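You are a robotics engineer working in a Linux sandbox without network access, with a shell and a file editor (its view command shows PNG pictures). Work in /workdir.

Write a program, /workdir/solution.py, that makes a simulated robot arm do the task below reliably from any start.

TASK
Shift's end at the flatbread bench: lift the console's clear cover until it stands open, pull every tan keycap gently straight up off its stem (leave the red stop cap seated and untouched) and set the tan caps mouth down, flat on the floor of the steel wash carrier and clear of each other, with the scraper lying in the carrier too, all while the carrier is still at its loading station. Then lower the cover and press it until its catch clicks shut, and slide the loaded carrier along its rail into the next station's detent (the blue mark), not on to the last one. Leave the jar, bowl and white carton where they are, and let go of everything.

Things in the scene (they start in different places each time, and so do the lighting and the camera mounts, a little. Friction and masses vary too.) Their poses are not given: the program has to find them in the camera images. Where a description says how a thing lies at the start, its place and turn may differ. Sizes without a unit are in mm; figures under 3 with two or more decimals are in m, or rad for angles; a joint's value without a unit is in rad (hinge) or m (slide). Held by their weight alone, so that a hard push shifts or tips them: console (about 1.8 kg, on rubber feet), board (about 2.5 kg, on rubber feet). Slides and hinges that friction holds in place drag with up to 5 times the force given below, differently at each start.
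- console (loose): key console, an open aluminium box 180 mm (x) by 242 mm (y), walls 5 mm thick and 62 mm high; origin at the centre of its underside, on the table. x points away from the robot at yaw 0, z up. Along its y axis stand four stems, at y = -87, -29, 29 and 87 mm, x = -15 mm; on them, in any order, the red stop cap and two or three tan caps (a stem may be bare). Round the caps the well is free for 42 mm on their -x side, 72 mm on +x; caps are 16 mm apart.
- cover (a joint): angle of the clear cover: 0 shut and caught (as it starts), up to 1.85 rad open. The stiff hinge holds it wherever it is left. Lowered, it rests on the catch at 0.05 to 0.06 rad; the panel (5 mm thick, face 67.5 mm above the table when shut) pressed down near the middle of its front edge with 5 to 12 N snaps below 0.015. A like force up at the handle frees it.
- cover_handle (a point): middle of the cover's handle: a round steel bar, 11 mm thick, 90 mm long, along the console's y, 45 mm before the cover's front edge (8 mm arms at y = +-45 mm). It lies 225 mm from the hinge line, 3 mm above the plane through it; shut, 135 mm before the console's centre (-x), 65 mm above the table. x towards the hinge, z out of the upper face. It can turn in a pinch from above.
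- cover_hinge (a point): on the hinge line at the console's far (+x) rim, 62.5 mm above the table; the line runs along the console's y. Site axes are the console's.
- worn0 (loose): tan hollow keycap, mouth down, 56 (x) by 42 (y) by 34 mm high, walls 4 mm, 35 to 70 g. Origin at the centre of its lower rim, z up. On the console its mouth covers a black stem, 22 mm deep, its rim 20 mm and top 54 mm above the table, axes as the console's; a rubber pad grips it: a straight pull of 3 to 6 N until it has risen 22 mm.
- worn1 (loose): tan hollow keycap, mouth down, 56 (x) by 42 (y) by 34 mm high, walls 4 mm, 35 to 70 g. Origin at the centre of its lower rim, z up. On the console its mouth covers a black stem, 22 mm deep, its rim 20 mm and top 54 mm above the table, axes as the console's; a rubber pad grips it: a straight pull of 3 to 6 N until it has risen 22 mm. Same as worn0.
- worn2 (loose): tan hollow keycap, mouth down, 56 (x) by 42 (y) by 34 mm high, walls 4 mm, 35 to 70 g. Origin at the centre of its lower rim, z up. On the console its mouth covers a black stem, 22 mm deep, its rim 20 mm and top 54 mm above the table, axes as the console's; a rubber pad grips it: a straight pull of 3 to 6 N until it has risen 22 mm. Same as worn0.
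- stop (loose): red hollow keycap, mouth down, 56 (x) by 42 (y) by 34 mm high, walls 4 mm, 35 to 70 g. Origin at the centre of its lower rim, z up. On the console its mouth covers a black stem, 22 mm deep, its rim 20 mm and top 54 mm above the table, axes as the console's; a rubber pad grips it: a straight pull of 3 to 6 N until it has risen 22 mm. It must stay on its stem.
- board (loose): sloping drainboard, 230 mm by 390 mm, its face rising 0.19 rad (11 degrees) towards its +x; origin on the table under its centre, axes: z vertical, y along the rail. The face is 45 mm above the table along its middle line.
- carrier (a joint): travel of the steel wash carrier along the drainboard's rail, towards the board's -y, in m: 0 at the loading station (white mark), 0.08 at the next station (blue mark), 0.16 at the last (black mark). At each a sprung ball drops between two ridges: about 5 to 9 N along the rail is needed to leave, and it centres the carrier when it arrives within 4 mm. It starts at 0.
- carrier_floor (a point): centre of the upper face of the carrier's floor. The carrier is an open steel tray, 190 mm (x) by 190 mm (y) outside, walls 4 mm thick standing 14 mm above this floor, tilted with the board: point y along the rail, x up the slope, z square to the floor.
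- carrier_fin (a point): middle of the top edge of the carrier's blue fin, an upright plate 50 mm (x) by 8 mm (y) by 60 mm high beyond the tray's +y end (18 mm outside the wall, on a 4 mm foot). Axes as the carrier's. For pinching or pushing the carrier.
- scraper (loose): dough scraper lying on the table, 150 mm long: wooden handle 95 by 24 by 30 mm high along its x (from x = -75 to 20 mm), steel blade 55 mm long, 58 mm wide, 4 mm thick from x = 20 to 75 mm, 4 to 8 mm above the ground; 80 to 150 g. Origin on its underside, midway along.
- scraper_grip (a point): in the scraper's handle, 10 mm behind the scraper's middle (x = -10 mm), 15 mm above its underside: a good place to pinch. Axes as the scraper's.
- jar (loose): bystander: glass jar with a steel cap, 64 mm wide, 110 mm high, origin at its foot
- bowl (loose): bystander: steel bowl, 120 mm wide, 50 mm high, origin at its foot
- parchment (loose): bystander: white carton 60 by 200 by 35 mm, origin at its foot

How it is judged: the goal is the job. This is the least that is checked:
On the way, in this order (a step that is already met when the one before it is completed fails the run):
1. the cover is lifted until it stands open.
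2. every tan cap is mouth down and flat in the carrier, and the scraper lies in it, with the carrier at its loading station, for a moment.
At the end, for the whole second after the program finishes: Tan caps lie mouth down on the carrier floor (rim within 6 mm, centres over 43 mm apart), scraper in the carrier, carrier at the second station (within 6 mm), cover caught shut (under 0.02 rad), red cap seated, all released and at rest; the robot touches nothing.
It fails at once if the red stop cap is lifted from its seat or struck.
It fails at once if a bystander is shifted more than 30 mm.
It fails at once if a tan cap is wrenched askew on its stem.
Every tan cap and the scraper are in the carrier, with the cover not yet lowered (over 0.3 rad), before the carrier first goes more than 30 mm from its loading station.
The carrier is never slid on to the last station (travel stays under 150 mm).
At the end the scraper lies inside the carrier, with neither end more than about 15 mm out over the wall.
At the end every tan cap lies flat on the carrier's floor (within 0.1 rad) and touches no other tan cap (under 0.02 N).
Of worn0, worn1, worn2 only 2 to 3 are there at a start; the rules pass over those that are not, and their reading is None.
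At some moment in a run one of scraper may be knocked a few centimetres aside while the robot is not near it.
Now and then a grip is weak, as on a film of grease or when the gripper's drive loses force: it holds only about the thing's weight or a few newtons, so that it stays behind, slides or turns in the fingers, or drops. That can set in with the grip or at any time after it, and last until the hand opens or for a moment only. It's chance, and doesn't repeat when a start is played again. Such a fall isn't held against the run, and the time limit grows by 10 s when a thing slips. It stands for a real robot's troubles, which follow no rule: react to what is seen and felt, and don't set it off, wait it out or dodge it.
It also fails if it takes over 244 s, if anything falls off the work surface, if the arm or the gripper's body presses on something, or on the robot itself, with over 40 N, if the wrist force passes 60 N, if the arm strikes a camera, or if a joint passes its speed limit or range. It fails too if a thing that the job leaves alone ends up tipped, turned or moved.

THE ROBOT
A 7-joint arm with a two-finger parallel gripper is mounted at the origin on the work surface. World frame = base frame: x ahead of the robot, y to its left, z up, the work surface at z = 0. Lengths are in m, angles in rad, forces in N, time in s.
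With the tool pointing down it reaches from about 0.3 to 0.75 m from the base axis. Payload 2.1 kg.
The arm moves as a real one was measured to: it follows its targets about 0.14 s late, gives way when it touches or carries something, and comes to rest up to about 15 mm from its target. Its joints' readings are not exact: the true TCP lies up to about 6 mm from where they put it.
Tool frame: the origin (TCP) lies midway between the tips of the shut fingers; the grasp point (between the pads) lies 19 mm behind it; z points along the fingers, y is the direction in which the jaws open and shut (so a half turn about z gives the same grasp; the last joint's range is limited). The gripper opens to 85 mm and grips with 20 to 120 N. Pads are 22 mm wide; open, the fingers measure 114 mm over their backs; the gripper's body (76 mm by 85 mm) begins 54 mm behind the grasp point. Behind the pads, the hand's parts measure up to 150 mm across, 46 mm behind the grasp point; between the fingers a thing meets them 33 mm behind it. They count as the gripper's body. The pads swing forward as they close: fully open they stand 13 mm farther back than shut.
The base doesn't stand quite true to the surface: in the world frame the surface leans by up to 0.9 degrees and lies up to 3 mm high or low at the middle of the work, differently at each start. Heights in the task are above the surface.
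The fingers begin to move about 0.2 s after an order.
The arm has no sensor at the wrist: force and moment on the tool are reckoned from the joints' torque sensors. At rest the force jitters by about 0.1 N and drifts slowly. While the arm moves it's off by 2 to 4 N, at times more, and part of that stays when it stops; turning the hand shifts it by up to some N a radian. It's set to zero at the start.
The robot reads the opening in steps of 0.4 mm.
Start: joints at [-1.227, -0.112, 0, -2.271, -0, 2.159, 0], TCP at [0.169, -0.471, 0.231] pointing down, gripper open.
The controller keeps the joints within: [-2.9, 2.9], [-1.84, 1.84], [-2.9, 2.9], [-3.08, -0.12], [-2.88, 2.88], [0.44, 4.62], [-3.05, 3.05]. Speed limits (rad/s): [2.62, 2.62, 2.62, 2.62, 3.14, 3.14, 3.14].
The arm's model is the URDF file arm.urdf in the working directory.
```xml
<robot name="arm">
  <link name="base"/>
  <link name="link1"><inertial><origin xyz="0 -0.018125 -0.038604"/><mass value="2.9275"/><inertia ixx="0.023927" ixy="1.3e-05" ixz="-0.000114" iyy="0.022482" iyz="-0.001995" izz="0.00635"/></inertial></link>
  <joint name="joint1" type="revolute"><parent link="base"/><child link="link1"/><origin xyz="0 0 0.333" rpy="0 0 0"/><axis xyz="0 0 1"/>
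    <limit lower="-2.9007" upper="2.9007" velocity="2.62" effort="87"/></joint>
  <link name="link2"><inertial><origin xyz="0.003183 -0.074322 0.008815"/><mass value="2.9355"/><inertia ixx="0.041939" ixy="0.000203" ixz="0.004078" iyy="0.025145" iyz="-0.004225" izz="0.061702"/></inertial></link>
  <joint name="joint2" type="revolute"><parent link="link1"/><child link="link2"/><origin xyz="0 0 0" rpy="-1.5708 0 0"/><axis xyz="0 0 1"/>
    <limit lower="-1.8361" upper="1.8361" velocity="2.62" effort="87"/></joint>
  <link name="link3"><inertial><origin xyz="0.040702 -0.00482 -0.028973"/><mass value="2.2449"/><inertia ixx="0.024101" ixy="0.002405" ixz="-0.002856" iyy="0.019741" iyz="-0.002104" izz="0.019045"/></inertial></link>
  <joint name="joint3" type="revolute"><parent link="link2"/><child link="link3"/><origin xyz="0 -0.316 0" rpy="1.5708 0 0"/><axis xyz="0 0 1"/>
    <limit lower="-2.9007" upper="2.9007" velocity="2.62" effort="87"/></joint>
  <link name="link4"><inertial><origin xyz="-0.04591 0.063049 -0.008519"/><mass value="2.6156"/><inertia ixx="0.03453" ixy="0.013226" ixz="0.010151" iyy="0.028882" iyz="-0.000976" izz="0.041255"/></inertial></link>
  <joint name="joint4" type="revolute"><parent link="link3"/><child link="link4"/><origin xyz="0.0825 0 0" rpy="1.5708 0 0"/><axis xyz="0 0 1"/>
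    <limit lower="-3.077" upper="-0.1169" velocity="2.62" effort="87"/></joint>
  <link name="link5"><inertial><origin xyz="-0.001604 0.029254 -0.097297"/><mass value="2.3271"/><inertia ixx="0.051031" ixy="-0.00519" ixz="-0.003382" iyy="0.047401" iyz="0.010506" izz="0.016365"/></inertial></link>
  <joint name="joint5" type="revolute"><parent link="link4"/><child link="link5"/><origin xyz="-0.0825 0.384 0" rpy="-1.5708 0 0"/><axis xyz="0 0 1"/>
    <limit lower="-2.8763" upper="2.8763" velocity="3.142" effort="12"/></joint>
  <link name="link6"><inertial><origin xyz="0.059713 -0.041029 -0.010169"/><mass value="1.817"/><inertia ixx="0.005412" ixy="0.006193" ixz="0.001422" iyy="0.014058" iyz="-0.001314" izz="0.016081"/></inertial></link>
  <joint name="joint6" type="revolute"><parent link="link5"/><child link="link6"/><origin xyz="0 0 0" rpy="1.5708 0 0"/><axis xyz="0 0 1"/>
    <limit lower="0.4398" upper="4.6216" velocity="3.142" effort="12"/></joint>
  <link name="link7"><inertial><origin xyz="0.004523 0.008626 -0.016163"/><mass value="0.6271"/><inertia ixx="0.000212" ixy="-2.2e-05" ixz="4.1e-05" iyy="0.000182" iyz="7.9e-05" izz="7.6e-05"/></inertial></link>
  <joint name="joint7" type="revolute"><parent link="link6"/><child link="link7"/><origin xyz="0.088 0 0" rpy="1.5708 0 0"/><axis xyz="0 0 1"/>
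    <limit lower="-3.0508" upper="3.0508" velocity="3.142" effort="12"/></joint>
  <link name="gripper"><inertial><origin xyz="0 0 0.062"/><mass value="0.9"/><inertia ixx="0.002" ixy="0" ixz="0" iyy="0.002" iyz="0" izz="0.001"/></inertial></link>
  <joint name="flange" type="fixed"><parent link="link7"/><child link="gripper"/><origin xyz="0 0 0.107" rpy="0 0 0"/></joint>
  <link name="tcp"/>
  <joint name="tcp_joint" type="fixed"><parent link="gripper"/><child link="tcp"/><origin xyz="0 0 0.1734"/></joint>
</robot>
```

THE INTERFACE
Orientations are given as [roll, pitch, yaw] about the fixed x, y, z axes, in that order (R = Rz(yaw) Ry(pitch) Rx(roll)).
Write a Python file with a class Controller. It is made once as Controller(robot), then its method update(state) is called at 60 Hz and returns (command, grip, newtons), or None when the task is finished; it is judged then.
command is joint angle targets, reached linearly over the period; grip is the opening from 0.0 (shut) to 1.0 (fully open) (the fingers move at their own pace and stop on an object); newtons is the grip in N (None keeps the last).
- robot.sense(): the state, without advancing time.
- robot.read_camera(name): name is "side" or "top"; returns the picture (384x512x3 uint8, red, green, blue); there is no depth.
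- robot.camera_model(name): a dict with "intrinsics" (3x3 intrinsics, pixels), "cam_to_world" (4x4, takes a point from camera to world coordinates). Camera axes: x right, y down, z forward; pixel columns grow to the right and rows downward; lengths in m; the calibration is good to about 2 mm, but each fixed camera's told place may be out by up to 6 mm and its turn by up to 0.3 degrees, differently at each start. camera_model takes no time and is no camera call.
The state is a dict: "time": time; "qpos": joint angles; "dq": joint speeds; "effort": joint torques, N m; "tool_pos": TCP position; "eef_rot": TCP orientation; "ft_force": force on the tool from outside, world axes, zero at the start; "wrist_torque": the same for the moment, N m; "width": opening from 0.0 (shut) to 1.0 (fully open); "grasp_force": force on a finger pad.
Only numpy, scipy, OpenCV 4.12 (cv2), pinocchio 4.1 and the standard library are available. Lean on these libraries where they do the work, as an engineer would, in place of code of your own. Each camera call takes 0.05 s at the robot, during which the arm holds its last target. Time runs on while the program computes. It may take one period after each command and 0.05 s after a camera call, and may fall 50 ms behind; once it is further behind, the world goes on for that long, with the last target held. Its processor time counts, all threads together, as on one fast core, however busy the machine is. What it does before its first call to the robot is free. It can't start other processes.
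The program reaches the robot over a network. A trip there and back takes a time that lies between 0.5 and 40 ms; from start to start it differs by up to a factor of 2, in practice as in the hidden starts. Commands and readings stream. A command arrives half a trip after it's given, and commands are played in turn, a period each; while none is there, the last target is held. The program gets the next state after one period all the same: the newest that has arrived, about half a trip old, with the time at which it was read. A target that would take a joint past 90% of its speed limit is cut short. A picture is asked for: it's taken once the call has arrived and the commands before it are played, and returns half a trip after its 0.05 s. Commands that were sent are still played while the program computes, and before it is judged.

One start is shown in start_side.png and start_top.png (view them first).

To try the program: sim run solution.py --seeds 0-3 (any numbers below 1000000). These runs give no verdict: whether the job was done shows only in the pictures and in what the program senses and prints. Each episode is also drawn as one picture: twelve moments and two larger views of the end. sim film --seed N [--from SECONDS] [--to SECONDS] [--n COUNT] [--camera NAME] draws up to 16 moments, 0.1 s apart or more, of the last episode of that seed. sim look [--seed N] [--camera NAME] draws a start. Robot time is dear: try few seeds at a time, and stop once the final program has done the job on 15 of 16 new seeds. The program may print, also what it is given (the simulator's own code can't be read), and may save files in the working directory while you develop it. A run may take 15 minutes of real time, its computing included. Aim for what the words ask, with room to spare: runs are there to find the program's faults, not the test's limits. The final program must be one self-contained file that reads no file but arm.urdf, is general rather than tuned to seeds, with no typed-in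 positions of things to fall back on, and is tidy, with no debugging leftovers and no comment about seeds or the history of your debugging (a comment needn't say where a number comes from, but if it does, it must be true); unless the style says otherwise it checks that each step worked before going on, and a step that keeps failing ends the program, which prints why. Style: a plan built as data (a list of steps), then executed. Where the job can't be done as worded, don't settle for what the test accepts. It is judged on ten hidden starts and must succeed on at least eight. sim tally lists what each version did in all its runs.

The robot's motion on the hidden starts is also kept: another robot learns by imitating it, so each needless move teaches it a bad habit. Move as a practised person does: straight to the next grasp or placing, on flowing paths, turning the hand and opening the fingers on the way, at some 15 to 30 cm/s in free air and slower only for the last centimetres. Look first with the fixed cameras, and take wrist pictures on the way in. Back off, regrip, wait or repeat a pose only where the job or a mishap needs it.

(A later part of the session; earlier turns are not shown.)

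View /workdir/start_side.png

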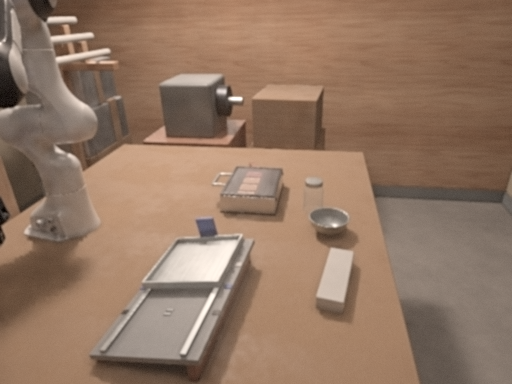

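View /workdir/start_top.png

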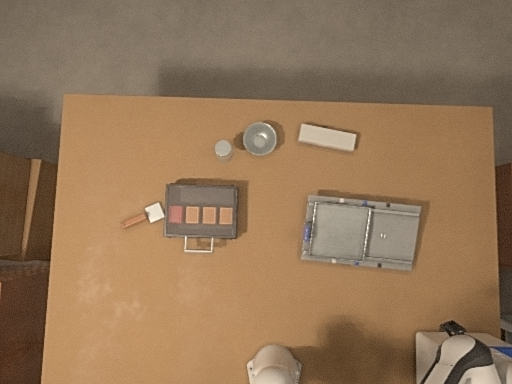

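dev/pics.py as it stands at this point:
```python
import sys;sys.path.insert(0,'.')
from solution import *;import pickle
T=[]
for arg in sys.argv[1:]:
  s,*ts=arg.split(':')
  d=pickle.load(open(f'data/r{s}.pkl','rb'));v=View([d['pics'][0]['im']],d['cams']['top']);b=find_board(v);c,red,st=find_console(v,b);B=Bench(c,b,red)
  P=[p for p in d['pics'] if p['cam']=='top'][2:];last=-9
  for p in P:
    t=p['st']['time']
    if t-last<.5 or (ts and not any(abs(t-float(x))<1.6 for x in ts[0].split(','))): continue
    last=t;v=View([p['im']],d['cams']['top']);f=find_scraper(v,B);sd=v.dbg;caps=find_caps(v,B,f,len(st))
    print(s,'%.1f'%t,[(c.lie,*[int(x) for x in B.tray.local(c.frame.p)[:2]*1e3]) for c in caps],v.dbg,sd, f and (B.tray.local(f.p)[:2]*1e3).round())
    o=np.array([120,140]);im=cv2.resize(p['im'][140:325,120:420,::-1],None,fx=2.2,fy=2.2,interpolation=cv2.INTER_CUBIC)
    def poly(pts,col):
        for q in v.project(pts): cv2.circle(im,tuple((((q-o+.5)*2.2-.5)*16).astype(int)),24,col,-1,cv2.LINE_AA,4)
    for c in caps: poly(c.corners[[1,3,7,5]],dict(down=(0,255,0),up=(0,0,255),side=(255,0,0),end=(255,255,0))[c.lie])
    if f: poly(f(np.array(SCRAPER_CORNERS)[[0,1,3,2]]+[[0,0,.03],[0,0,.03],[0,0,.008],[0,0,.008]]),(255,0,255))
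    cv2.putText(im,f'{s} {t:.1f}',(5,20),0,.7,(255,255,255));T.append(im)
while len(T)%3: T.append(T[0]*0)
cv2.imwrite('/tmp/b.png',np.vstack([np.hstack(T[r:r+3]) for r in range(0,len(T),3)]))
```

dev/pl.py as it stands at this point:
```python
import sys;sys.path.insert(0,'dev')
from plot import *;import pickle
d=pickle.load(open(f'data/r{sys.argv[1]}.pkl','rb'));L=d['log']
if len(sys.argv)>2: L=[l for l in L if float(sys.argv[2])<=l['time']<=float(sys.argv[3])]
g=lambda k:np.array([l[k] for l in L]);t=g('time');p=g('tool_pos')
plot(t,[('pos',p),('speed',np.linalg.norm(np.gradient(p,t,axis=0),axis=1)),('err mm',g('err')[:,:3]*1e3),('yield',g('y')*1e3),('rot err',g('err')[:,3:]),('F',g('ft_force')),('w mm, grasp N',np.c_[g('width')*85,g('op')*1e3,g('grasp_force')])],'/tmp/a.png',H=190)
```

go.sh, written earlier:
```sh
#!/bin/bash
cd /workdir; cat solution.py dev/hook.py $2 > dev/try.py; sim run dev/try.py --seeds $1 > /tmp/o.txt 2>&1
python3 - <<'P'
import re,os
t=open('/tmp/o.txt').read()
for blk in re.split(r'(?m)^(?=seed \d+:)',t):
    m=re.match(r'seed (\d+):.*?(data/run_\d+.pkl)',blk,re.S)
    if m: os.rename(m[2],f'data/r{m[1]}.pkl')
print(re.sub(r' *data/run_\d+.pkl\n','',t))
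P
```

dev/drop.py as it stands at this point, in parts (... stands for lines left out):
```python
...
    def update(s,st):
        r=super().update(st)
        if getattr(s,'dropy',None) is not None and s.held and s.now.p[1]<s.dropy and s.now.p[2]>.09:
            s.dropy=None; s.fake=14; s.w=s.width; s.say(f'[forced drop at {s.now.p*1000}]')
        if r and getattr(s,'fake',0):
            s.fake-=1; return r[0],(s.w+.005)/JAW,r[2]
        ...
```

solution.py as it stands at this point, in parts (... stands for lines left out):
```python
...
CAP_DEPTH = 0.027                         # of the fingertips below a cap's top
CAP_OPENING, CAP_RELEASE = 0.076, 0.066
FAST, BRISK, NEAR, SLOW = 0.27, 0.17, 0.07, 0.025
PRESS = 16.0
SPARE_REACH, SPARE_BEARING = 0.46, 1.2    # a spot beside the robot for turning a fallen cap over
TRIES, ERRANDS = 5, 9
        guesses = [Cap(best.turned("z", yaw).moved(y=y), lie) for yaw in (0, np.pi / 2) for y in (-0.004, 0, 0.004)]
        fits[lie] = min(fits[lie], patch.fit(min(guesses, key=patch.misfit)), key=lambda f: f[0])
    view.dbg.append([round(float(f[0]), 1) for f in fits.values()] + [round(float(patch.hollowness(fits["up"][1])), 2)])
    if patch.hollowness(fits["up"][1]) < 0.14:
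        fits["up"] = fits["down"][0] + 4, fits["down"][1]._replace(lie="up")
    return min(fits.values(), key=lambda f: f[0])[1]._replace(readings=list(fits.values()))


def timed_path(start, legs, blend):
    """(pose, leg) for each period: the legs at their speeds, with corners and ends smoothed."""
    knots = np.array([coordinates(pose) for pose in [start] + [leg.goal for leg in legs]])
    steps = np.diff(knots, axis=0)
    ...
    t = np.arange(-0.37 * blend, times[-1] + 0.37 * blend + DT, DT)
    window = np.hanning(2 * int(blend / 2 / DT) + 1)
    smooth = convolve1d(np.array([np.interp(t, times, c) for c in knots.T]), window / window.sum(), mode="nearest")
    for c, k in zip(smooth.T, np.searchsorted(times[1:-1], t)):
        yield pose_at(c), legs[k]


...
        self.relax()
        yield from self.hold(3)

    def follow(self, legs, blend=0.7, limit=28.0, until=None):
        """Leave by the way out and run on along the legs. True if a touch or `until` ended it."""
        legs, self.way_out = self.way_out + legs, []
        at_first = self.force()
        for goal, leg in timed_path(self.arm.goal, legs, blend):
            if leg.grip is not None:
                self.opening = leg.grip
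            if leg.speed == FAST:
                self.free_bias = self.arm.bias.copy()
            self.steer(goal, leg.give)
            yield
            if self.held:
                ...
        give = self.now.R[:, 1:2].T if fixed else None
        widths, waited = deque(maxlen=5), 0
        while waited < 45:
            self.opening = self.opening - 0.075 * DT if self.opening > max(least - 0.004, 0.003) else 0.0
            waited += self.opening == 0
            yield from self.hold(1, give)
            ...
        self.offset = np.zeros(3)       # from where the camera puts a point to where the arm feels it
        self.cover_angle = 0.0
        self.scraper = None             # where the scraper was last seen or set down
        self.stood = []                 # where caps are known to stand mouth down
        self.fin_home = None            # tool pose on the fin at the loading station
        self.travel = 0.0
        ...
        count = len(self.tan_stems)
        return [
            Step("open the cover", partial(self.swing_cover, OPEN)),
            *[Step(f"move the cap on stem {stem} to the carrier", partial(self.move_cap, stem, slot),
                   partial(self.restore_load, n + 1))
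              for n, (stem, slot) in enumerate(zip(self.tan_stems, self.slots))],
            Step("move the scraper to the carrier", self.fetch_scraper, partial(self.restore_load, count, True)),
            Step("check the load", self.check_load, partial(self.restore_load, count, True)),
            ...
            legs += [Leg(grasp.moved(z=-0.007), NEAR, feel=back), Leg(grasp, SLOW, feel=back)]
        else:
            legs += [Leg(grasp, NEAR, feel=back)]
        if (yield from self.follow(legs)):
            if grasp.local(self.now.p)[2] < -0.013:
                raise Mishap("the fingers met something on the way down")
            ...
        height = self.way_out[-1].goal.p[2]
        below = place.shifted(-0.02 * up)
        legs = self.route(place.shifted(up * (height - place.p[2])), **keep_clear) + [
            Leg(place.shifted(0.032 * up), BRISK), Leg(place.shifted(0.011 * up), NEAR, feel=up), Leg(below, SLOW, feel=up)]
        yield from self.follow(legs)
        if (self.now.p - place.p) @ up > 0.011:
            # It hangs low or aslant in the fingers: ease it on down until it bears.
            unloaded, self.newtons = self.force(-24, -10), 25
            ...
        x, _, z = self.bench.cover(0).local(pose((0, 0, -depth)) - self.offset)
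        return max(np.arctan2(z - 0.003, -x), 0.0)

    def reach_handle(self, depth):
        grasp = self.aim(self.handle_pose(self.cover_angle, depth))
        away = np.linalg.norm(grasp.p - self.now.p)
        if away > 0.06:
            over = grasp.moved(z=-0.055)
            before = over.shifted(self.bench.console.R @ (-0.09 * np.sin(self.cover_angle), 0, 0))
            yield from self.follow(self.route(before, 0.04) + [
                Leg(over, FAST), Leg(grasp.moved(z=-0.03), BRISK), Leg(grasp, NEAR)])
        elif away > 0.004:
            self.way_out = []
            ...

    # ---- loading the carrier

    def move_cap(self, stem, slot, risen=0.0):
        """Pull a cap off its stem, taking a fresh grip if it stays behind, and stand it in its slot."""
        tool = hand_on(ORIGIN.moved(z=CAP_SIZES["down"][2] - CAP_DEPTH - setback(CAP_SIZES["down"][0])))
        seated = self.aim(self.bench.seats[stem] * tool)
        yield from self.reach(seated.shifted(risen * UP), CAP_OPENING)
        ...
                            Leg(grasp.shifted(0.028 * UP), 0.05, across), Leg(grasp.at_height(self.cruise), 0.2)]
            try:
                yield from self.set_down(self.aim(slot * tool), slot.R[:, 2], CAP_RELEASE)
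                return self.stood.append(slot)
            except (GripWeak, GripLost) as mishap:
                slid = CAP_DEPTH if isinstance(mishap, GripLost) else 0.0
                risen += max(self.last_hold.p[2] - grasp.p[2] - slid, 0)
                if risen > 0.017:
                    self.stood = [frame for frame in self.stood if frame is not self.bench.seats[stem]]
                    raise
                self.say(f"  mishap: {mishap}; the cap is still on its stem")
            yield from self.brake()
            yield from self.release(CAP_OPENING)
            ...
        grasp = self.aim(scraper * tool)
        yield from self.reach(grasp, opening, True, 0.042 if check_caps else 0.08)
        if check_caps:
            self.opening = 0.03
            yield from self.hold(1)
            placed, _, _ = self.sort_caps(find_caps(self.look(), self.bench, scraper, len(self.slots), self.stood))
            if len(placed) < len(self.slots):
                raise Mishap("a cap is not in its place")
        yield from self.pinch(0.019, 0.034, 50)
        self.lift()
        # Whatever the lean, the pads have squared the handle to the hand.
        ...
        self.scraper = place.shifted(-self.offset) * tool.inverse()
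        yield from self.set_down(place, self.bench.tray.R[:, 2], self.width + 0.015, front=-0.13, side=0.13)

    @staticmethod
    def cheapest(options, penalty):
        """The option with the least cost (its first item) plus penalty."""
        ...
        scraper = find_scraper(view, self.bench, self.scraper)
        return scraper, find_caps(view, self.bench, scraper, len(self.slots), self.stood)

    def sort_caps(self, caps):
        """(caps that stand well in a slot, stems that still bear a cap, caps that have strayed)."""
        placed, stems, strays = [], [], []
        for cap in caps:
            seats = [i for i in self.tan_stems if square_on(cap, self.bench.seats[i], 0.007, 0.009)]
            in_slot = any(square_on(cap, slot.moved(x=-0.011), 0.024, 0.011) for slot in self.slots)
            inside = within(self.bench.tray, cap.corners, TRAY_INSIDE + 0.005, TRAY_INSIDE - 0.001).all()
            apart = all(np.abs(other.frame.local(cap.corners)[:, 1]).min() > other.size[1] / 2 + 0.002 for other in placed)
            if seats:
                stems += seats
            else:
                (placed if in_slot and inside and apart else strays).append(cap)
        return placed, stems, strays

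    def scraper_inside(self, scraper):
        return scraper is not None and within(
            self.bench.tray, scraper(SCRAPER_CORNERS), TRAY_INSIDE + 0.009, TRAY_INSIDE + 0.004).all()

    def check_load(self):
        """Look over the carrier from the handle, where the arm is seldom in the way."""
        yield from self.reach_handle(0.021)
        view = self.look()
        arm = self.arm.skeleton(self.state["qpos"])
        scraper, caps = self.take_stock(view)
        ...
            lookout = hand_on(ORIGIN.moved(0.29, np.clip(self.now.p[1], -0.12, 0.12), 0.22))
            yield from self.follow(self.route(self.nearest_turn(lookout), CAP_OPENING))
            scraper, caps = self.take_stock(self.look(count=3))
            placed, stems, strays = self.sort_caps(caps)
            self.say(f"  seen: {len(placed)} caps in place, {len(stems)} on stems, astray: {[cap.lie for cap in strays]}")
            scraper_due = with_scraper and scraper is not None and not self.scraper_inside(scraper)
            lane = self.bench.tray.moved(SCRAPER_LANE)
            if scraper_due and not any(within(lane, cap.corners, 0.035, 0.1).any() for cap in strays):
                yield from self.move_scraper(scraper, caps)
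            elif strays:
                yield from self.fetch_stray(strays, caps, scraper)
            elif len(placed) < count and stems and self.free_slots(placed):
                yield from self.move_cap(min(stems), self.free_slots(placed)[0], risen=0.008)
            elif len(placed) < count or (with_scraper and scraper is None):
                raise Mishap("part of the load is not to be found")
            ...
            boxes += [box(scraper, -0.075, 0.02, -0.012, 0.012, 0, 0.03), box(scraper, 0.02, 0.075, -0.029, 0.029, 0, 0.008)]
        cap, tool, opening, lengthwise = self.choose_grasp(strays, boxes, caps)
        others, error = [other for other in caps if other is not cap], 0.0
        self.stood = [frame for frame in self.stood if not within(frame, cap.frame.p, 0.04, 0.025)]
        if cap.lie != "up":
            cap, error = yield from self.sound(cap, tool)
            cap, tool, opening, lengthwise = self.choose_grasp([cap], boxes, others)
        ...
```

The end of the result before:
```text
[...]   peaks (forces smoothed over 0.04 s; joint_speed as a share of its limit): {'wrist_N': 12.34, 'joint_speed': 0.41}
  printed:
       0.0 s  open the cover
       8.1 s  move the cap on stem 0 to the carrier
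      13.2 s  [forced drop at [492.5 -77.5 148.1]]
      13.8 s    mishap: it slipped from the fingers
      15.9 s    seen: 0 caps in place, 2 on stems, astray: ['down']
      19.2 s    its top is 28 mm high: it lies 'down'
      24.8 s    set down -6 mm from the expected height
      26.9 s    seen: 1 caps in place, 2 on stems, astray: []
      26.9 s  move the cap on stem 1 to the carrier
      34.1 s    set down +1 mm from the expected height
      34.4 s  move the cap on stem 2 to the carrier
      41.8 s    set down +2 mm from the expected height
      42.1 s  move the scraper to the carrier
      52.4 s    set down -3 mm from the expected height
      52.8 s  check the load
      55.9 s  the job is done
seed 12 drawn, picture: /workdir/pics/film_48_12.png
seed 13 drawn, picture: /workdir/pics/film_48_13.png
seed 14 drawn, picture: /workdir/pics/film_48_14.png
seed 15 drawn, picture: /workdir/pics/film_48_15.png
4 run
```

```bash
cd /workdir; python3 dev/pics.py 13:40.6,68.6,80.6 14:31,58.9,74.5,88.3,112.6,115.4 | cut -c1-330
```

View /tmp/b.png

```text
14 31.3 [('down', -63, -56), ('down', -68, -2), ('end', -13, 219)] [0.99, [4.4, 1.8, 8.2, 6.2, 0.12], 0.93, [6.8, 5.0, 9.0, 9.9, 0.11], 0.82, [10.9, 9.2, 11.9, 7.9, 0.11]] 0.39 [ 14. 487.]
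14 58.9 [('down', -68, -2), ('down', -63, -56), ('side', -318, 526)] [0.99, [5.9, 4.6, 7.7, 8.1, 0.12], 0.94, [5.4, 3.1, 9.3, 11.7, 0.12], 0.92, [0.3, -0.5, -3.2, -1.7, 0.0]] 0.39 [ 14. 486.]
14 74.6 [('down', -64, -2), ('down', -63, -56), ('down', -321, 525)] [0.99, [6.0, 4.5, 8.6, 8.1, 0.11], 0.94, [5.5, 3.3, 9.5, 11.7, 0.11], 0.92, [-0.8, -2.0, 0.3, 0.1, 0.12]] 0.38 [ 14. 487.]
14 88.3 [('down', -67, -2), ('down', -63, -56), ('down', -68, 59)] [0.99, [5.6, 4.1, 7.7, 8.3, 0.11], 0.95, [6.0, 3.7, 10.1, 8.7, 0.12], 0.95, [6.0, 4.1, 9.4, 9.9, 0.08]] 0.38 [ 14. 486.]
14 112.7 [('down', -67, -2), ('down', -63, -56), ('down', -67, 56)] [0.99, [5.7, 4.4, 7.5, 8.6, 0.12], 0.95, [5.3, 3.1, 9.3, 8.1, 0.11], 0.94, [4.0, 2.3, 7.7, 8.1, 0.08]] 0.48 [27.  9.]
14 115.2 [('down', -64, -1), ('down', -63, -56), ('down', -68, 56)] [0.99, [6.6, 4.8, 8.3, 9.0, 0.11], 0.95, [6.0, 3.7, 10.0, 8.8, 0.11], 0.95, [5.2, 3.0, 8.7, 9.1, 0.09]] 0.46 [27.  8.]
```

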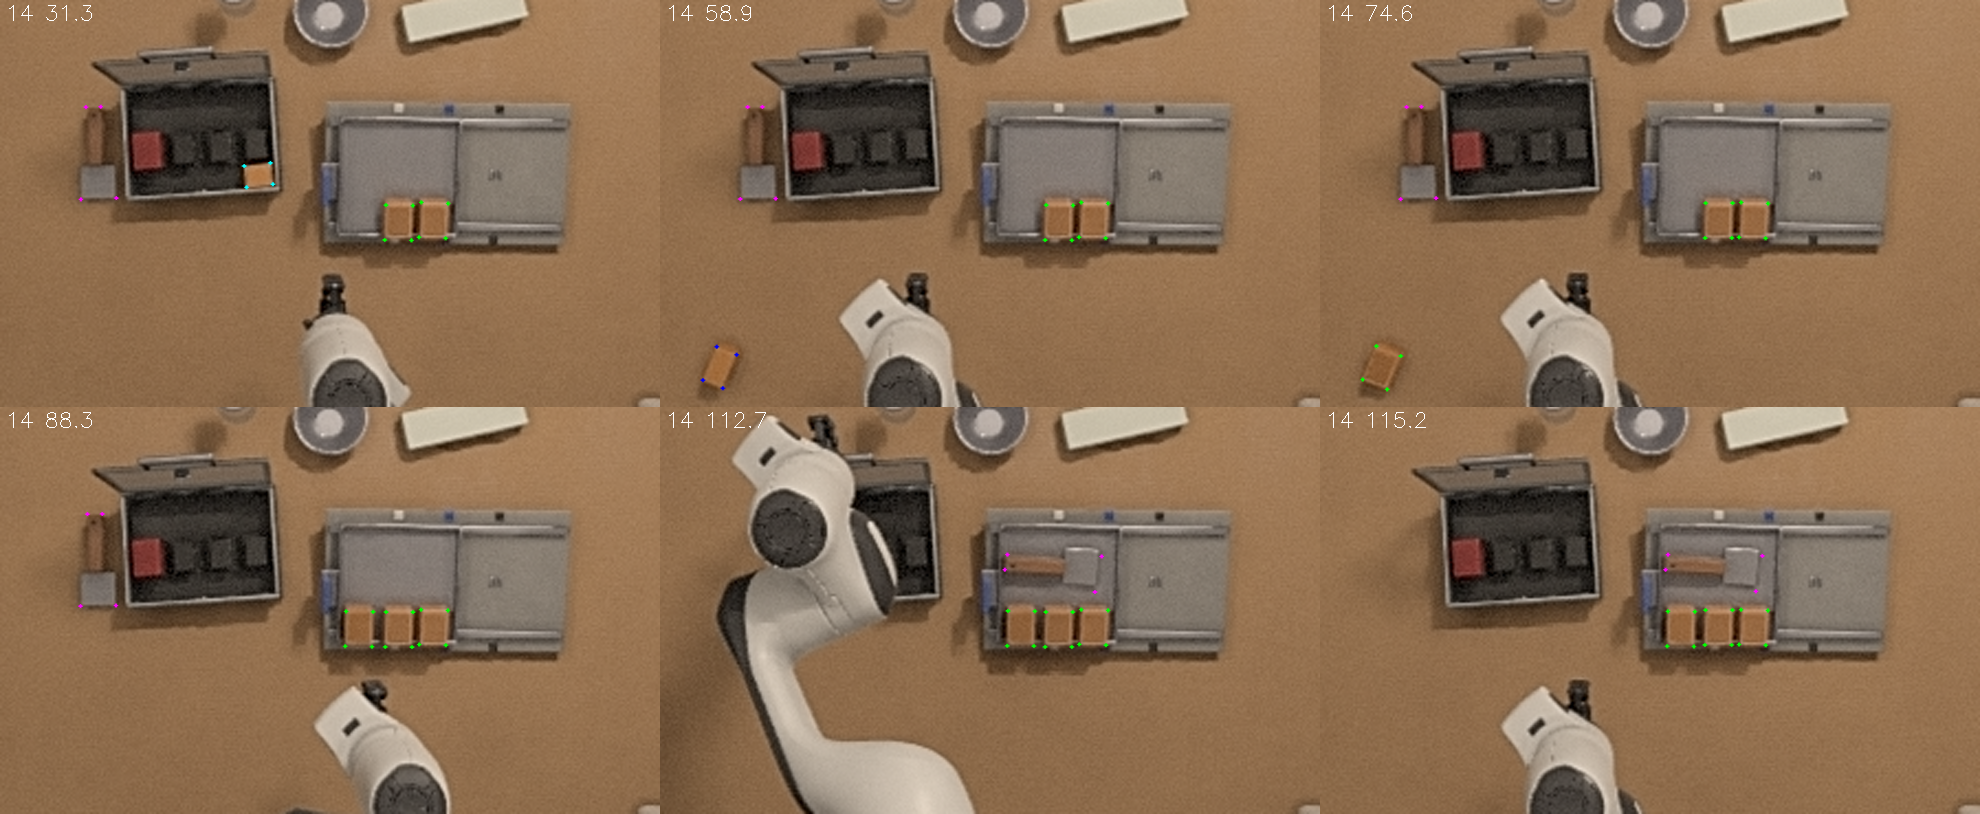

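```bash
cd /workdir; ls data/run_*; mv $(ls -S data/run_* | head -1) data/r13.pkl; rm -f data/run_*; python3 dev/pics.py 13:16.5,40.6,68.6,80.6 | cut -c1-330
```

View /tmp/b.png

```text
data/run_1799221473917305775.pkl
13 16.6 [('down', 17, 367), ('down', 14, 311), ('down', -60, 1)] [0.97, [6.8, 5.0, 10.6, 19.2, 0.04], 0.95, [5.4, 3.8, 10.3, 18.8, 0.07], 0.94, [3.5, 3.1, 5.0, 6.3, 0.04]] 0.42 [-103.  573.]
13 40.6 [('down', -60, 4), ('down', -35, 54), ('side', -51, -58)] [0.97, [4.1, 3.8, 5.3, 7.0, 0.03], 0.9, [3.8, 3.2, 5.4, 7.2, 0.03], 0.89, [8.4, 6.9, 5.6, 7.8, -0.02]] 0.41 [-106.  575.]
13 68.7 [('down', -60, 4), ('down', -35, 55), ('side', -51, -58)] [0.97, [4.0, 3.7, 5.4, 7.1, 0.03], 0.9, [4.1, 3.4, 6.0, 7.6, 0.03], 0.89, [8.0, 6.6, 5.3, 7.7, -0.02]] 0.41 [36.  1.]
13 80.7 [('down', -59, 4), ('down', -34, 53), ('side', -51, -58)] [0.97, [4.0, 3.7, 5.1, 7.2, 0.03], 0.9, [3.9, 3.3, 5.7, 6.8, 0.04], 0.89, [8.1, 6.6, 5.3, 7.6, -0.02]] 0.41 [36.  0.]
```

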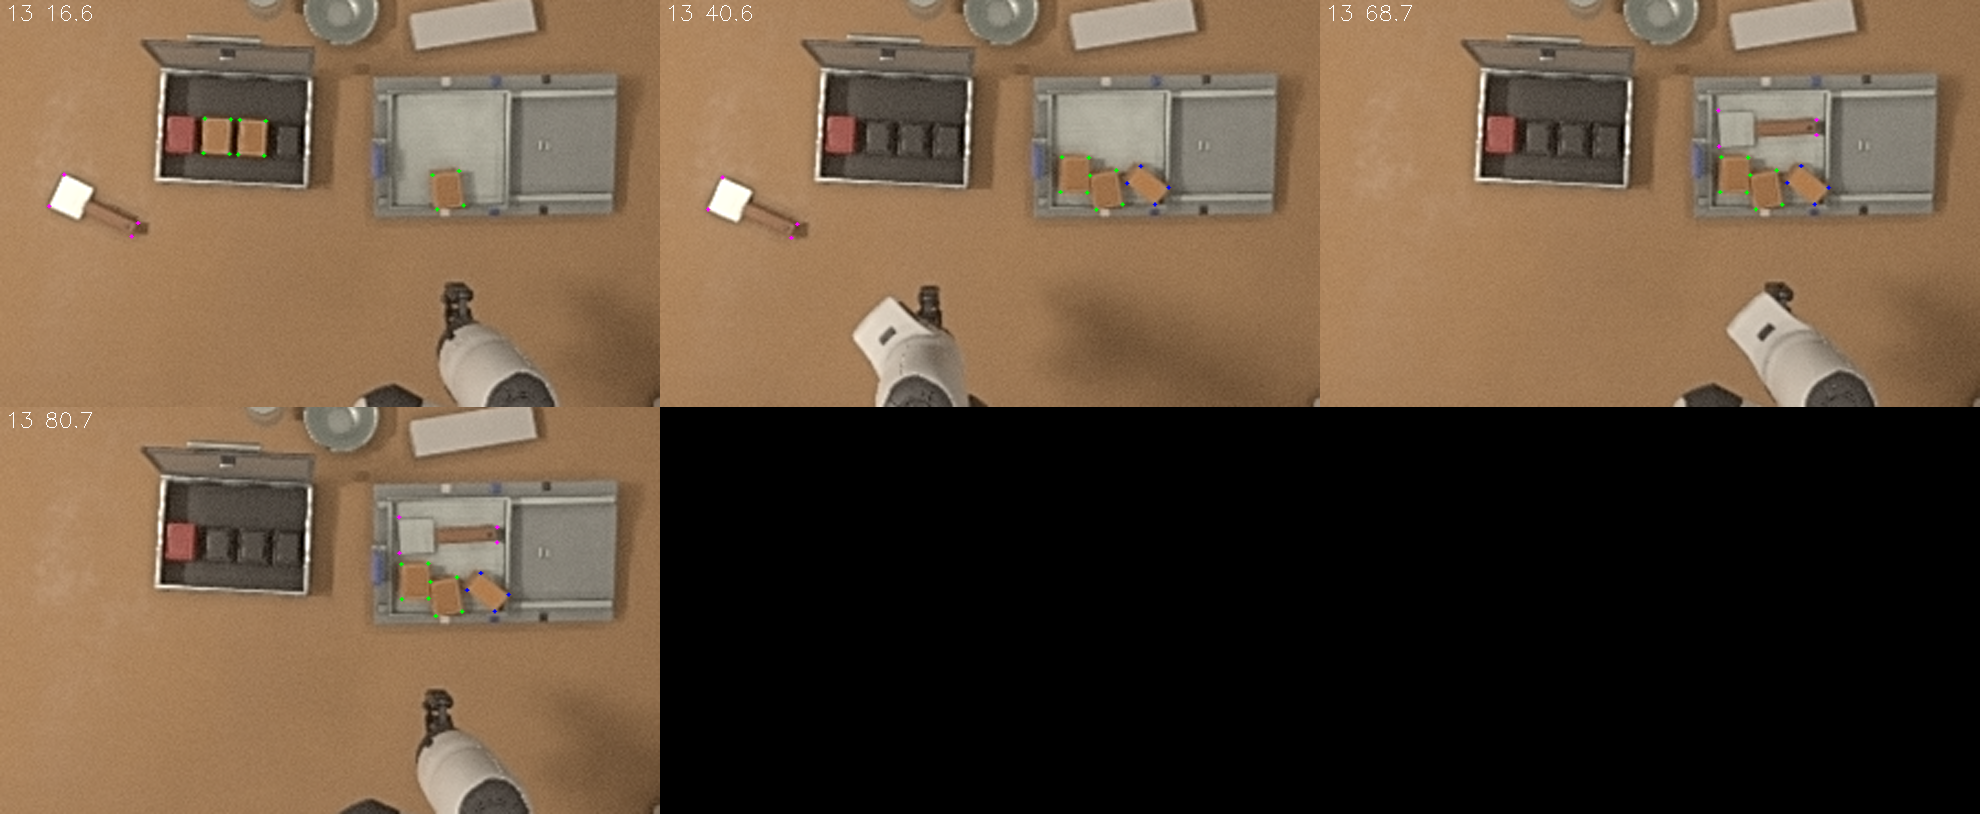

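```bash
cd /workdir; python3 dev/pics.py 13:40.6,48.8,57.2 | sed 's/\[(.*\]\] //'; python3 dev/pl.py 13 43 56
```

View /tmp/b.png

View /tmp/a.png

```text
13 40.6 0.41 [-106.  575.]
13 48.9 0.41 [-112.  579.]
13 57.3 0.44 [-90. 533.]
```

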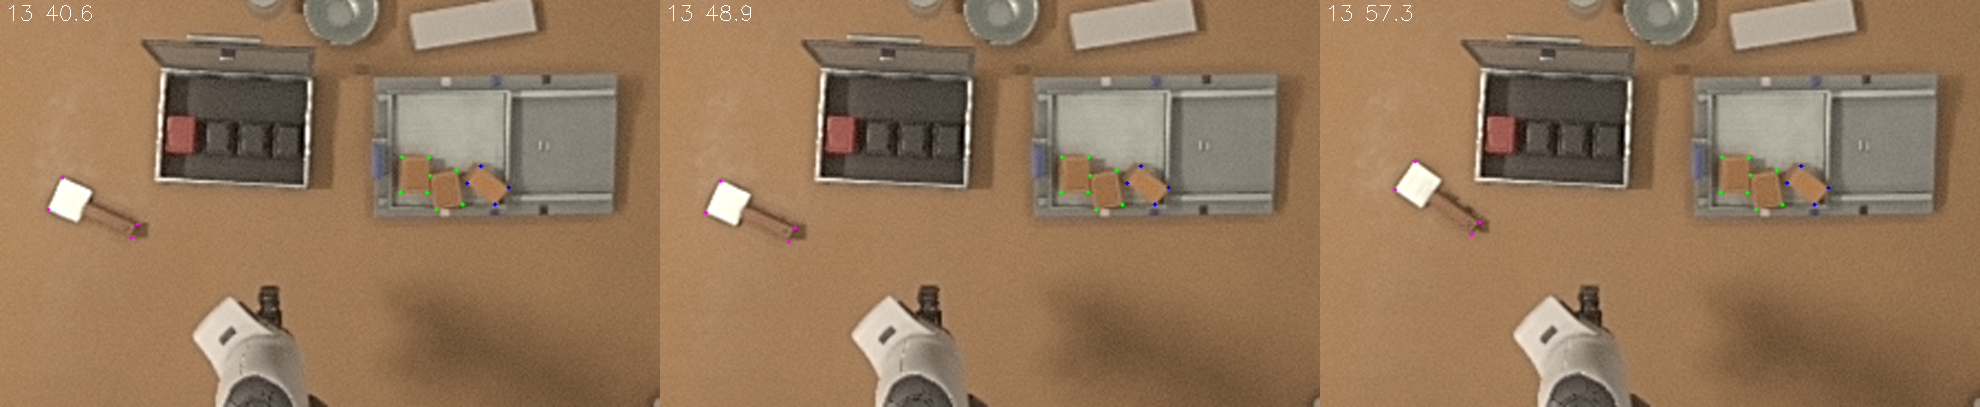

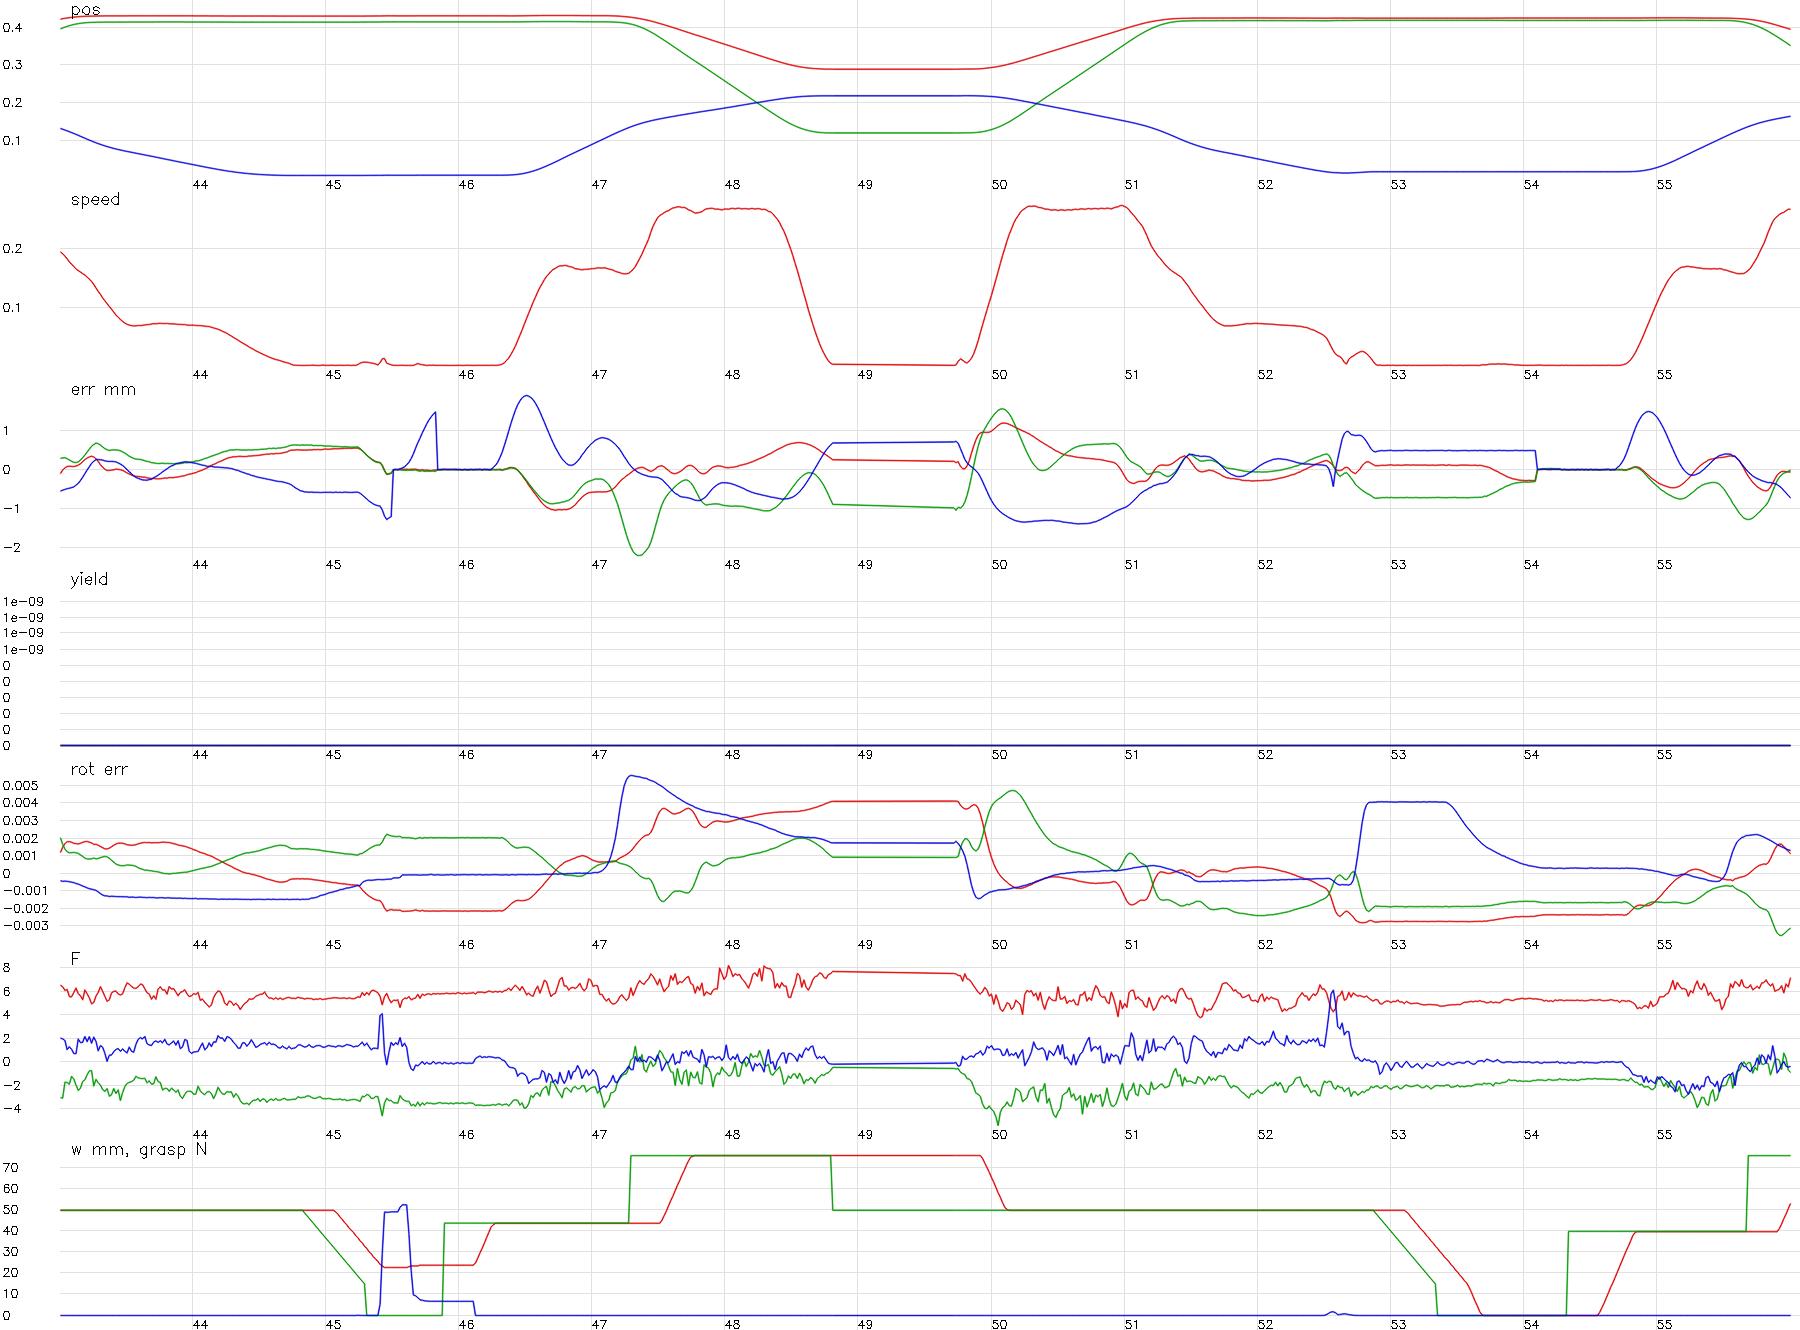

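```bash
cd /workdir; python3 - <<'E'
s=open('solution.py').read()
def R(a,b,n=1):
    global s
    assert s.count(a)>=1,a
    s=s.replace(a,b)
# slots are chosen when needed
R("""partial(self.move_cap, stem, slot),
                   partial(self.restore_load, n + 1))
              for n, (stem, slot) in enumerate(zip(self.tan_stems, self.slots))],""","""partial(self.move_cap, stem),
                   partial(self.restore_load, n + 1)) for n, stem in enumerate(self.tan_stems)],""")
R("def move_cap(self, stem, slot, risen=0.0):","def move_cap(self, stem, risen=0.0):")
R("""stand it in its slot.\"\"\"
""","""stand it in a free slot.\"\"\"
        if self.bench.seats[stem] not in self.stood:
            raise Mishap("the cap has left its stem")
        slot = next(slot for slot in self.slots if slot not in self.stood)
""")
R("""                    self.stood = [frame for frame in self.stood if frame is not self.bench.seats[stem]]
                    raise
""","""                    self.stood.remove(self.bench.seats[stem])
                    raise
""")
R("""                return self.stood.append(slot)
""","""                self.stood[self.stood.index(self.bench.seats[stem])] = slot
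                return
""")
a=s.index("    def sort_caps(");b=s.index("    def scraper_inside")
s=s[:a]+'''    def sort_caps(self, caps):
        """(slots in which a cap stands well, stems that still bear a cap, caps that have strayed)."""
        def off_line(cap, slot):
            return np.abs(slot.local(cap.corners)[:, 1]).max() - cap.size[1] / 2

        filled, stems, strays = {}, [], []
        for cap in sorted(caps, key=lambda c: min(off_line(c, slot) for slot in self.slots)):
            seats = [i for i in self.tan_stems if square_on(cap, self.bench.seats[i], 0.007, 0.009)]
            slot = min(self.slots, key=partial(off_line, cap))
            in_slot = (square_on(cap, slot.moved(x=-0.012), 0.027, 0.011)
                       and off_line(cap, slot) < (0.013 if slot in self.stood else 0.006))
            apart = all(np.abs(other.frame.local(cap.corners)[:, 1]).min() > other.size[1] / 2 + 0.002
                        for other in filled.values())
            if seats:
                stems += seats
            elif in_slot and apart:
                filled[slot] = cap
            else:
                strays.append(cap)
        return list(filled), stems, strays

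'''+s[b:]
R("""            placed, stems, strays = self.sort_caps(caps)
""","""            placed, stems, strays = self.sort_caps(caps)
            self.stood = placed + [self.bench.seats[stem] for stem in stems]
""")
R("""            elif len(placed) < count and stems and self.free_slots(placed):
                yield from self.move_cap(min(stems), self.free_slots(placed)[0], risen=0.008)""","""            elif len(placed) < count and stems:
                yield from self.move_cap(min(stems), risen=0.008)""")
R("        self.stood = [frame for frame in self.stood if not within(frame, cap.frame.p, 0.04, 0.025)]\n","")
R("self.stood = []                 # where caps are known to stand mouth down","self.stood = []                 # the seats and slots where caps are known to stand")
R("""            lane = self.bench.tray.moved(SCRAPER_LANE)
            if scraper_due and not any(within(lane, cap.corners, 0.035, 0.1).any() for cap in strays):""","""            # Stray caps come first, unless the scraper lies among them.
            if scraper_due and (not strays or (within(self.bench.tray, scraper.p, 0.12, 0.12) and not any(
                    within(self.bench.tray.moved(SCRAPER_LANE), cap.corners, 0.035, 0.1).any() for cap in strays))):""")
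R("""["up"][1]) < 0.14""","""["up"][1]) < 0.17""")
R("Leg(place.shifted(0.032 * up), BRISK), Leg(place.shifted(0.011 * up)","Leg(place.shifted(0.036 * up), BRISK), Leg(place.shifted(0.014 * up)")
R("@ up > 0.011:","@ up > 0.014:")
# scraper regrip
a=s.index("        yield from self.pinch(0.019, 0.034, 50)");b=s.index("    @staticmethod")
s=s[:a]+'''        # Whatever the lean, the pads square the handle to the hand.
        held = hand_on(pinch.moved(z=-0.008).turned("z", np.pi / 2))
        if (scraper * held).R[:, 0] @ grasp.R[:, 0] < 0:
            held = held.turned("z", np.pi)
        laid = min((self.bench.tray.moved(SCRAPER_LANE).turned("z", yaw) for yaw in (np.pi / 2, -np.pi / 2)),
                   key=lambda frame: self.winding(frame * held))
        grasp = self.arm.goal
        for _ in range(TRIES):
            yield from self.pinch(0.019, 0.034, 50)
            self.lift()
            try:
                yield from self.set_down((laid * held).shifted(self.offset), laid.R[:, 2], self.width + 0.015,
                                         front=-0.13, side=0.13)
                self.scraper = laid
                return
            except GripWeak as mishap:
                self.say(f"  mishap: {mishap}; the scraper has hardly left the ground")
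            self.held = None
            yield from self.brake()
            yield from self.follow([Leg(grasp, NEAR, feel=UP)], blend=0.2)
            yield from self.release(0.04)
        raise Mishap("the scraper cannot be held")

'''+s[b:]
R("""            before = over.shifted(self.bench.console.R @ (-0.09 * np.sin(self.cover_angle), 0, 0))
""","""            before = over.shifted(self.bench.console.R @ (-0.09 * np.sin(self.cover_angle), 0, 0))
            before = before.at_height(max(before.p[2], self.cruise - 0.01))
""")
# start closing just before arriving
R('''def follow(self, legs, blend=0.7, limit=28.0, until=None):
        """Leave by the way out and run on along the legs. True if a touch or `until` ended it."""''','''def follow(self, legs, blend=0.7, limit=28.0, until=None, closing=False):
        """Leave by the way out and run on along the legs. True if a touch or `until` ended it.

        closing: order the fingers early, so that they begin to shut as the hand arrives.
        """''')
R("""        for goal, leg in timed_path(self.arm.goal, legs, blend):
            if leg.grip is not None:
                self.opening = leg.grip
""","""        path = timed_path(self.arm.goal, legs, blend)
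        for k, (goal, leg) in enumerate(path):
            if leg.grip is not None:
                self.opening = leg.grip
            if closing and len(path) - k < FINGER_DELAY / DT:
                self.opening -= FINGER_SPEED * DT
""")
R("""    for c, k in zip(smooth.T, np.searchsorted(times[1:-1], t)):
        yield pose_at(c), legs[k]""","""    return [(c, legs[k]) for c, k in zip(smooth.T, np.searchsorted(times[1:-1], t))]""")
R('"""(pose, leg) for each period','"""(coordinates, leg) for each period')
R("for k, (goal, leg) in enumerate(path)","for k, (point, leg) in enumerate(path)")
R("self.steer(goal, leg.give)","self.steer(pose_at(point), leg.give)")
R("self.opening - 0.075 * DT","self.opening - FINGER_SPEED * DT")
R("PRESS = 16.0","FINGER_SPEED, FINGER_DELAY = 0.075, 0.2\nPRESS = 16.0")
R("if (yield from self.follow(legs)):","if (yield from self.follow(legs, closing=True)):")
R("def reach_handle(self, depth):","def reach_handle(self, depth, closing=True):")
R("Leg(grasp.moved(z=-0.03), BRISK), Leg(grasp, NEAR)])","Leg(grasp.moved(z=-0.03), BRISK), Leg(grasp, NEAR)], closing=closing)")
R("self.reach_handle(0.021)","self.reach_handle(0.021, closing=False)")
R("            self.opening = 0.03\n            yield from self.hold(1)\n","")
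open('solution.py','w').write(s)
E
cat > dev/fake.py <<'E'
_C2 = Controller
class Controller(_C2):
    """provokes the handle, fin and scraper recoveries"""
    def make_plan(s):
        s.rng=np.random.default_rng(int(s.bench.console.p[0]*1e6))
        s.n=0; s.mode=None; s.fake=0; s.done=set(); s.dropy=None
        P=super().make_plan(); s.stood=[]; s.slots=[]
        s.th=s.rng.uniform(.3,1.3,3)
        return [P[0],Step('scraper',s.fetch_scraper,partial(s.restore_load,0,True)),P[-3],P[-2],P[-1]]
    def take_stock(s,view): return find_scraper(view,s.bench,s.scraper),[]
    def execute(s,step):
        s.mode=step.name.split()[0]; return (yield from super().execute(step))
    def handle_pose(s,a,depth):
        if s.mode=='open' and 'open' not in s.done: depth-=0.023
        return super().handle_pose(a,depth)
    def break_off(s):
        s.done.add(s.mode); s.say(f'[cover at {s.cover_angle:.2f}, travel {s.travel:.3f}]'); yield from super().break_off()
    def set_down(s, place, *a, **k):
        if 'drop' not in s.done: s.dropy=s.now.p[1]+(place.p[1]-s.now.p[1])*s.rng.uniform(.5,1)+.03
        s.done.add('drop')
        return (yield from super().set_down(place,*a,**k))
    def update(s,st):
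        m=getattr(s,'mode',None)
        if m and s.held and m not in s.done:
            if (m=='lower' and s.angle_held(s.now,.021)<s.th[1]) or (m=='slide' and (s.fin_home.p-s.now.p)[1]>s.th[2]*.05): st=dict(st,grasp_force=5.)
        r=super().update(st)
        if getattr(s,'dropy',None) is not None and s.held and s.now.p[1]<s.dropy and s.now.p[2]>.09:
            s.dropy=None; s.fake=14; s.w=s.width; s.say(f'[forced drop at {s.now.p*1000}]')
        if r and getattr(s,'fake',0):
            s.fake-=1; return r[0],(s.w+.005)/JAW,r[2]
        return r
E
dev/go.sh 16-18 dev/fake.py
```

```text
seed 16: stopped at 17.10 s: the program stopped with an error, or used up its computing time (17.1 s, 0.45 s of it while the program computed)
  peaks (forces smoothed over 0.04 s; joint_speed as a share of its limit): {'wrist_N': 36.05, 'joint_speed': 0.31}
  printed:
    Traceback (most recent call last):
      File "/workdir/dev/try.py", line 794, in run
        yield from self.execute(step)
      File "/workdir/dev/try.py", line 1305, in execute
        s.mode=step.name.split()[0]; return (yield from super().execute(step))
                                             ^^^^^^^^^^^^^^^^^^^^^^^^^^^^^^^^
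      File "/workdir/dev/try.py", line 812, in execute
        raise Mishap(f"could not {step.name}: {reason}")
    program.Mishap: could not open the cover: the fingers shut to -0 mm
    
    During handling of the above exception, another exception occurred:
    
    Traceback (most recent call last):
      File "/workdir/dev/try.py", line 1319, in update
        r=super().update(st)
      File "/workdir/dev/try.py", line 1287, in update
        try: r = super().update(st)
                 ~~~~~~~~~~~~~~^^^^
      File "/workdir/dev/try.py", line 769, in update
        if next(self.job, "done") == "done":
           ~~~~^^^^^^^^^^^^^^^^^^
      File "/workdir/dev/try.py", line 799, in run
        yield from self.follow([])
      File "/workdir/dev/try.py", line 701, in follow
        raise Mishap("something is in the way of the hand")
    program.Mishap: something is in the way of the hand
       0.0 s  open the cover
       7.1 s    mishap: it slipped from the fingers
       7.1 s  [cover at 0.71, travel 0.000]
       9.1 s    mishap: something is in the way of the hand
       9.1 s  [cover at 0.71, travel 0.000]
      11.4 s    mishap: the fingers shut to -0 mm
      11.4 s  [cover at 0.71, travel 0.000]
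      13.9 s    mishap: the fingers shut to -0 mm
      13.9 s  [cover at 0.71, travel 0.000]
      16.1 s    mishap: the fingers shut to -0 mm
      16.1 s  [cover at 0.71, travel 0.000]
      16.6 s  stopping: could not open the cover: the fingers shut to -0 mm
seed 17: ran (18.29 s, 0.46 s of it while the program computed)
  peaks (forces smoothed over 0.04 s; joint_speed as a share of its limit): {'wrist_N': 30.38, 'joint_speed': 0.28}
  printed:
       0.0 s  open the cover
       6.5 s    mishap: it slipped from the fingers
       6.5 s  [cover at 0.39, travel 0.000]
       7.5 s    mishap: something is in the way of the hand
       7.5 s  [cover at 0.39, travel 0.000]
      10.7 s    mishap: the fingers shut to -0 mm
      10.7 s  [cover at 0.39, travel 0.000]
      13.1 s    mishap: the fingers shut to 0 mm
      13.1 s  [cover at 0.39, travel 0.000]
      15.6 s    mishap: the fingers shut to 0 mm
      15.6 s  [cover at 0.39, travel 0.000]
      16.1 s  stopping: could not open the cover: the fingers shut to 0 mm
seed 18: ran (59.86 s, 1.3 s of it while the program computed)
  peaks (forces smoothed over 0.04 s; joint_speed as a share of its limit): {'wrist_N': 12.89, 'joint_speed': 0.79}
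  printed:
       0.0 s  open the cover
       6.4 s    mishap: it slipped from the fingers
       6.4 s  [cover at 0.31, travel 0.000]
      11.3 s  scraper
      18.3 s  [forced drop at [413.4 165.4 148.3]]
      18.9 s    mishap: it slipped from the fingers
      18.9 s  [cover at 1.76, travel 0.000]
      20.8 s    seen: 0 caps in place, 0 on stems, astray: []
      24.3 s    mishap: the fingers shut to 35 mm
      24.3 s  [cover at 1.76, travel 0.000]
      26.7 s    seen: 0 caps in place, 0 on stems, astray: []
      33.8 s    set down +15 mm from the expected height
      36.3 s    seen: 0 caps in place, 0 on stems, astray: []
      42.8 s    set down +2 mm from the expected height
      45.4 s    seen: 0 caps in place, 0 on stems, astray: []
      45.4 s  lower the cover
      49.8 s    mishap: the fingers shut to 0 mm
      49.8 s  [cover at 1.76, travel 0.000]
      51.6 s    mishap: the fingers shut to 0 mm
      51.6 s  [cover at 1.76, travel 0.000]
      53.4 s    mishap: the fingers shut to 0 mm
      53.4 s  [cover at 1.76, travel 0.000]
      55.2 s    mishap: the fingers shut to 0 mm
      55.2 s  [cover at 1.76, travel 0.000]
      57.0 s    mishap: the fingers shut to 0 mm
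      57.0 s  [cover at 1.76, travel 0.000]
      57.6 s  stopping: could not lower the cover: the fingers shut to 0 mm
seed 16 drawn, picture: /workdir/pics/film_51_16.png
seed 17 drawn, picture: /workdir/pics/film_51_17.png
seed 18 drawn, picture: /workdir/pics/film_51_18.png
3 run
```

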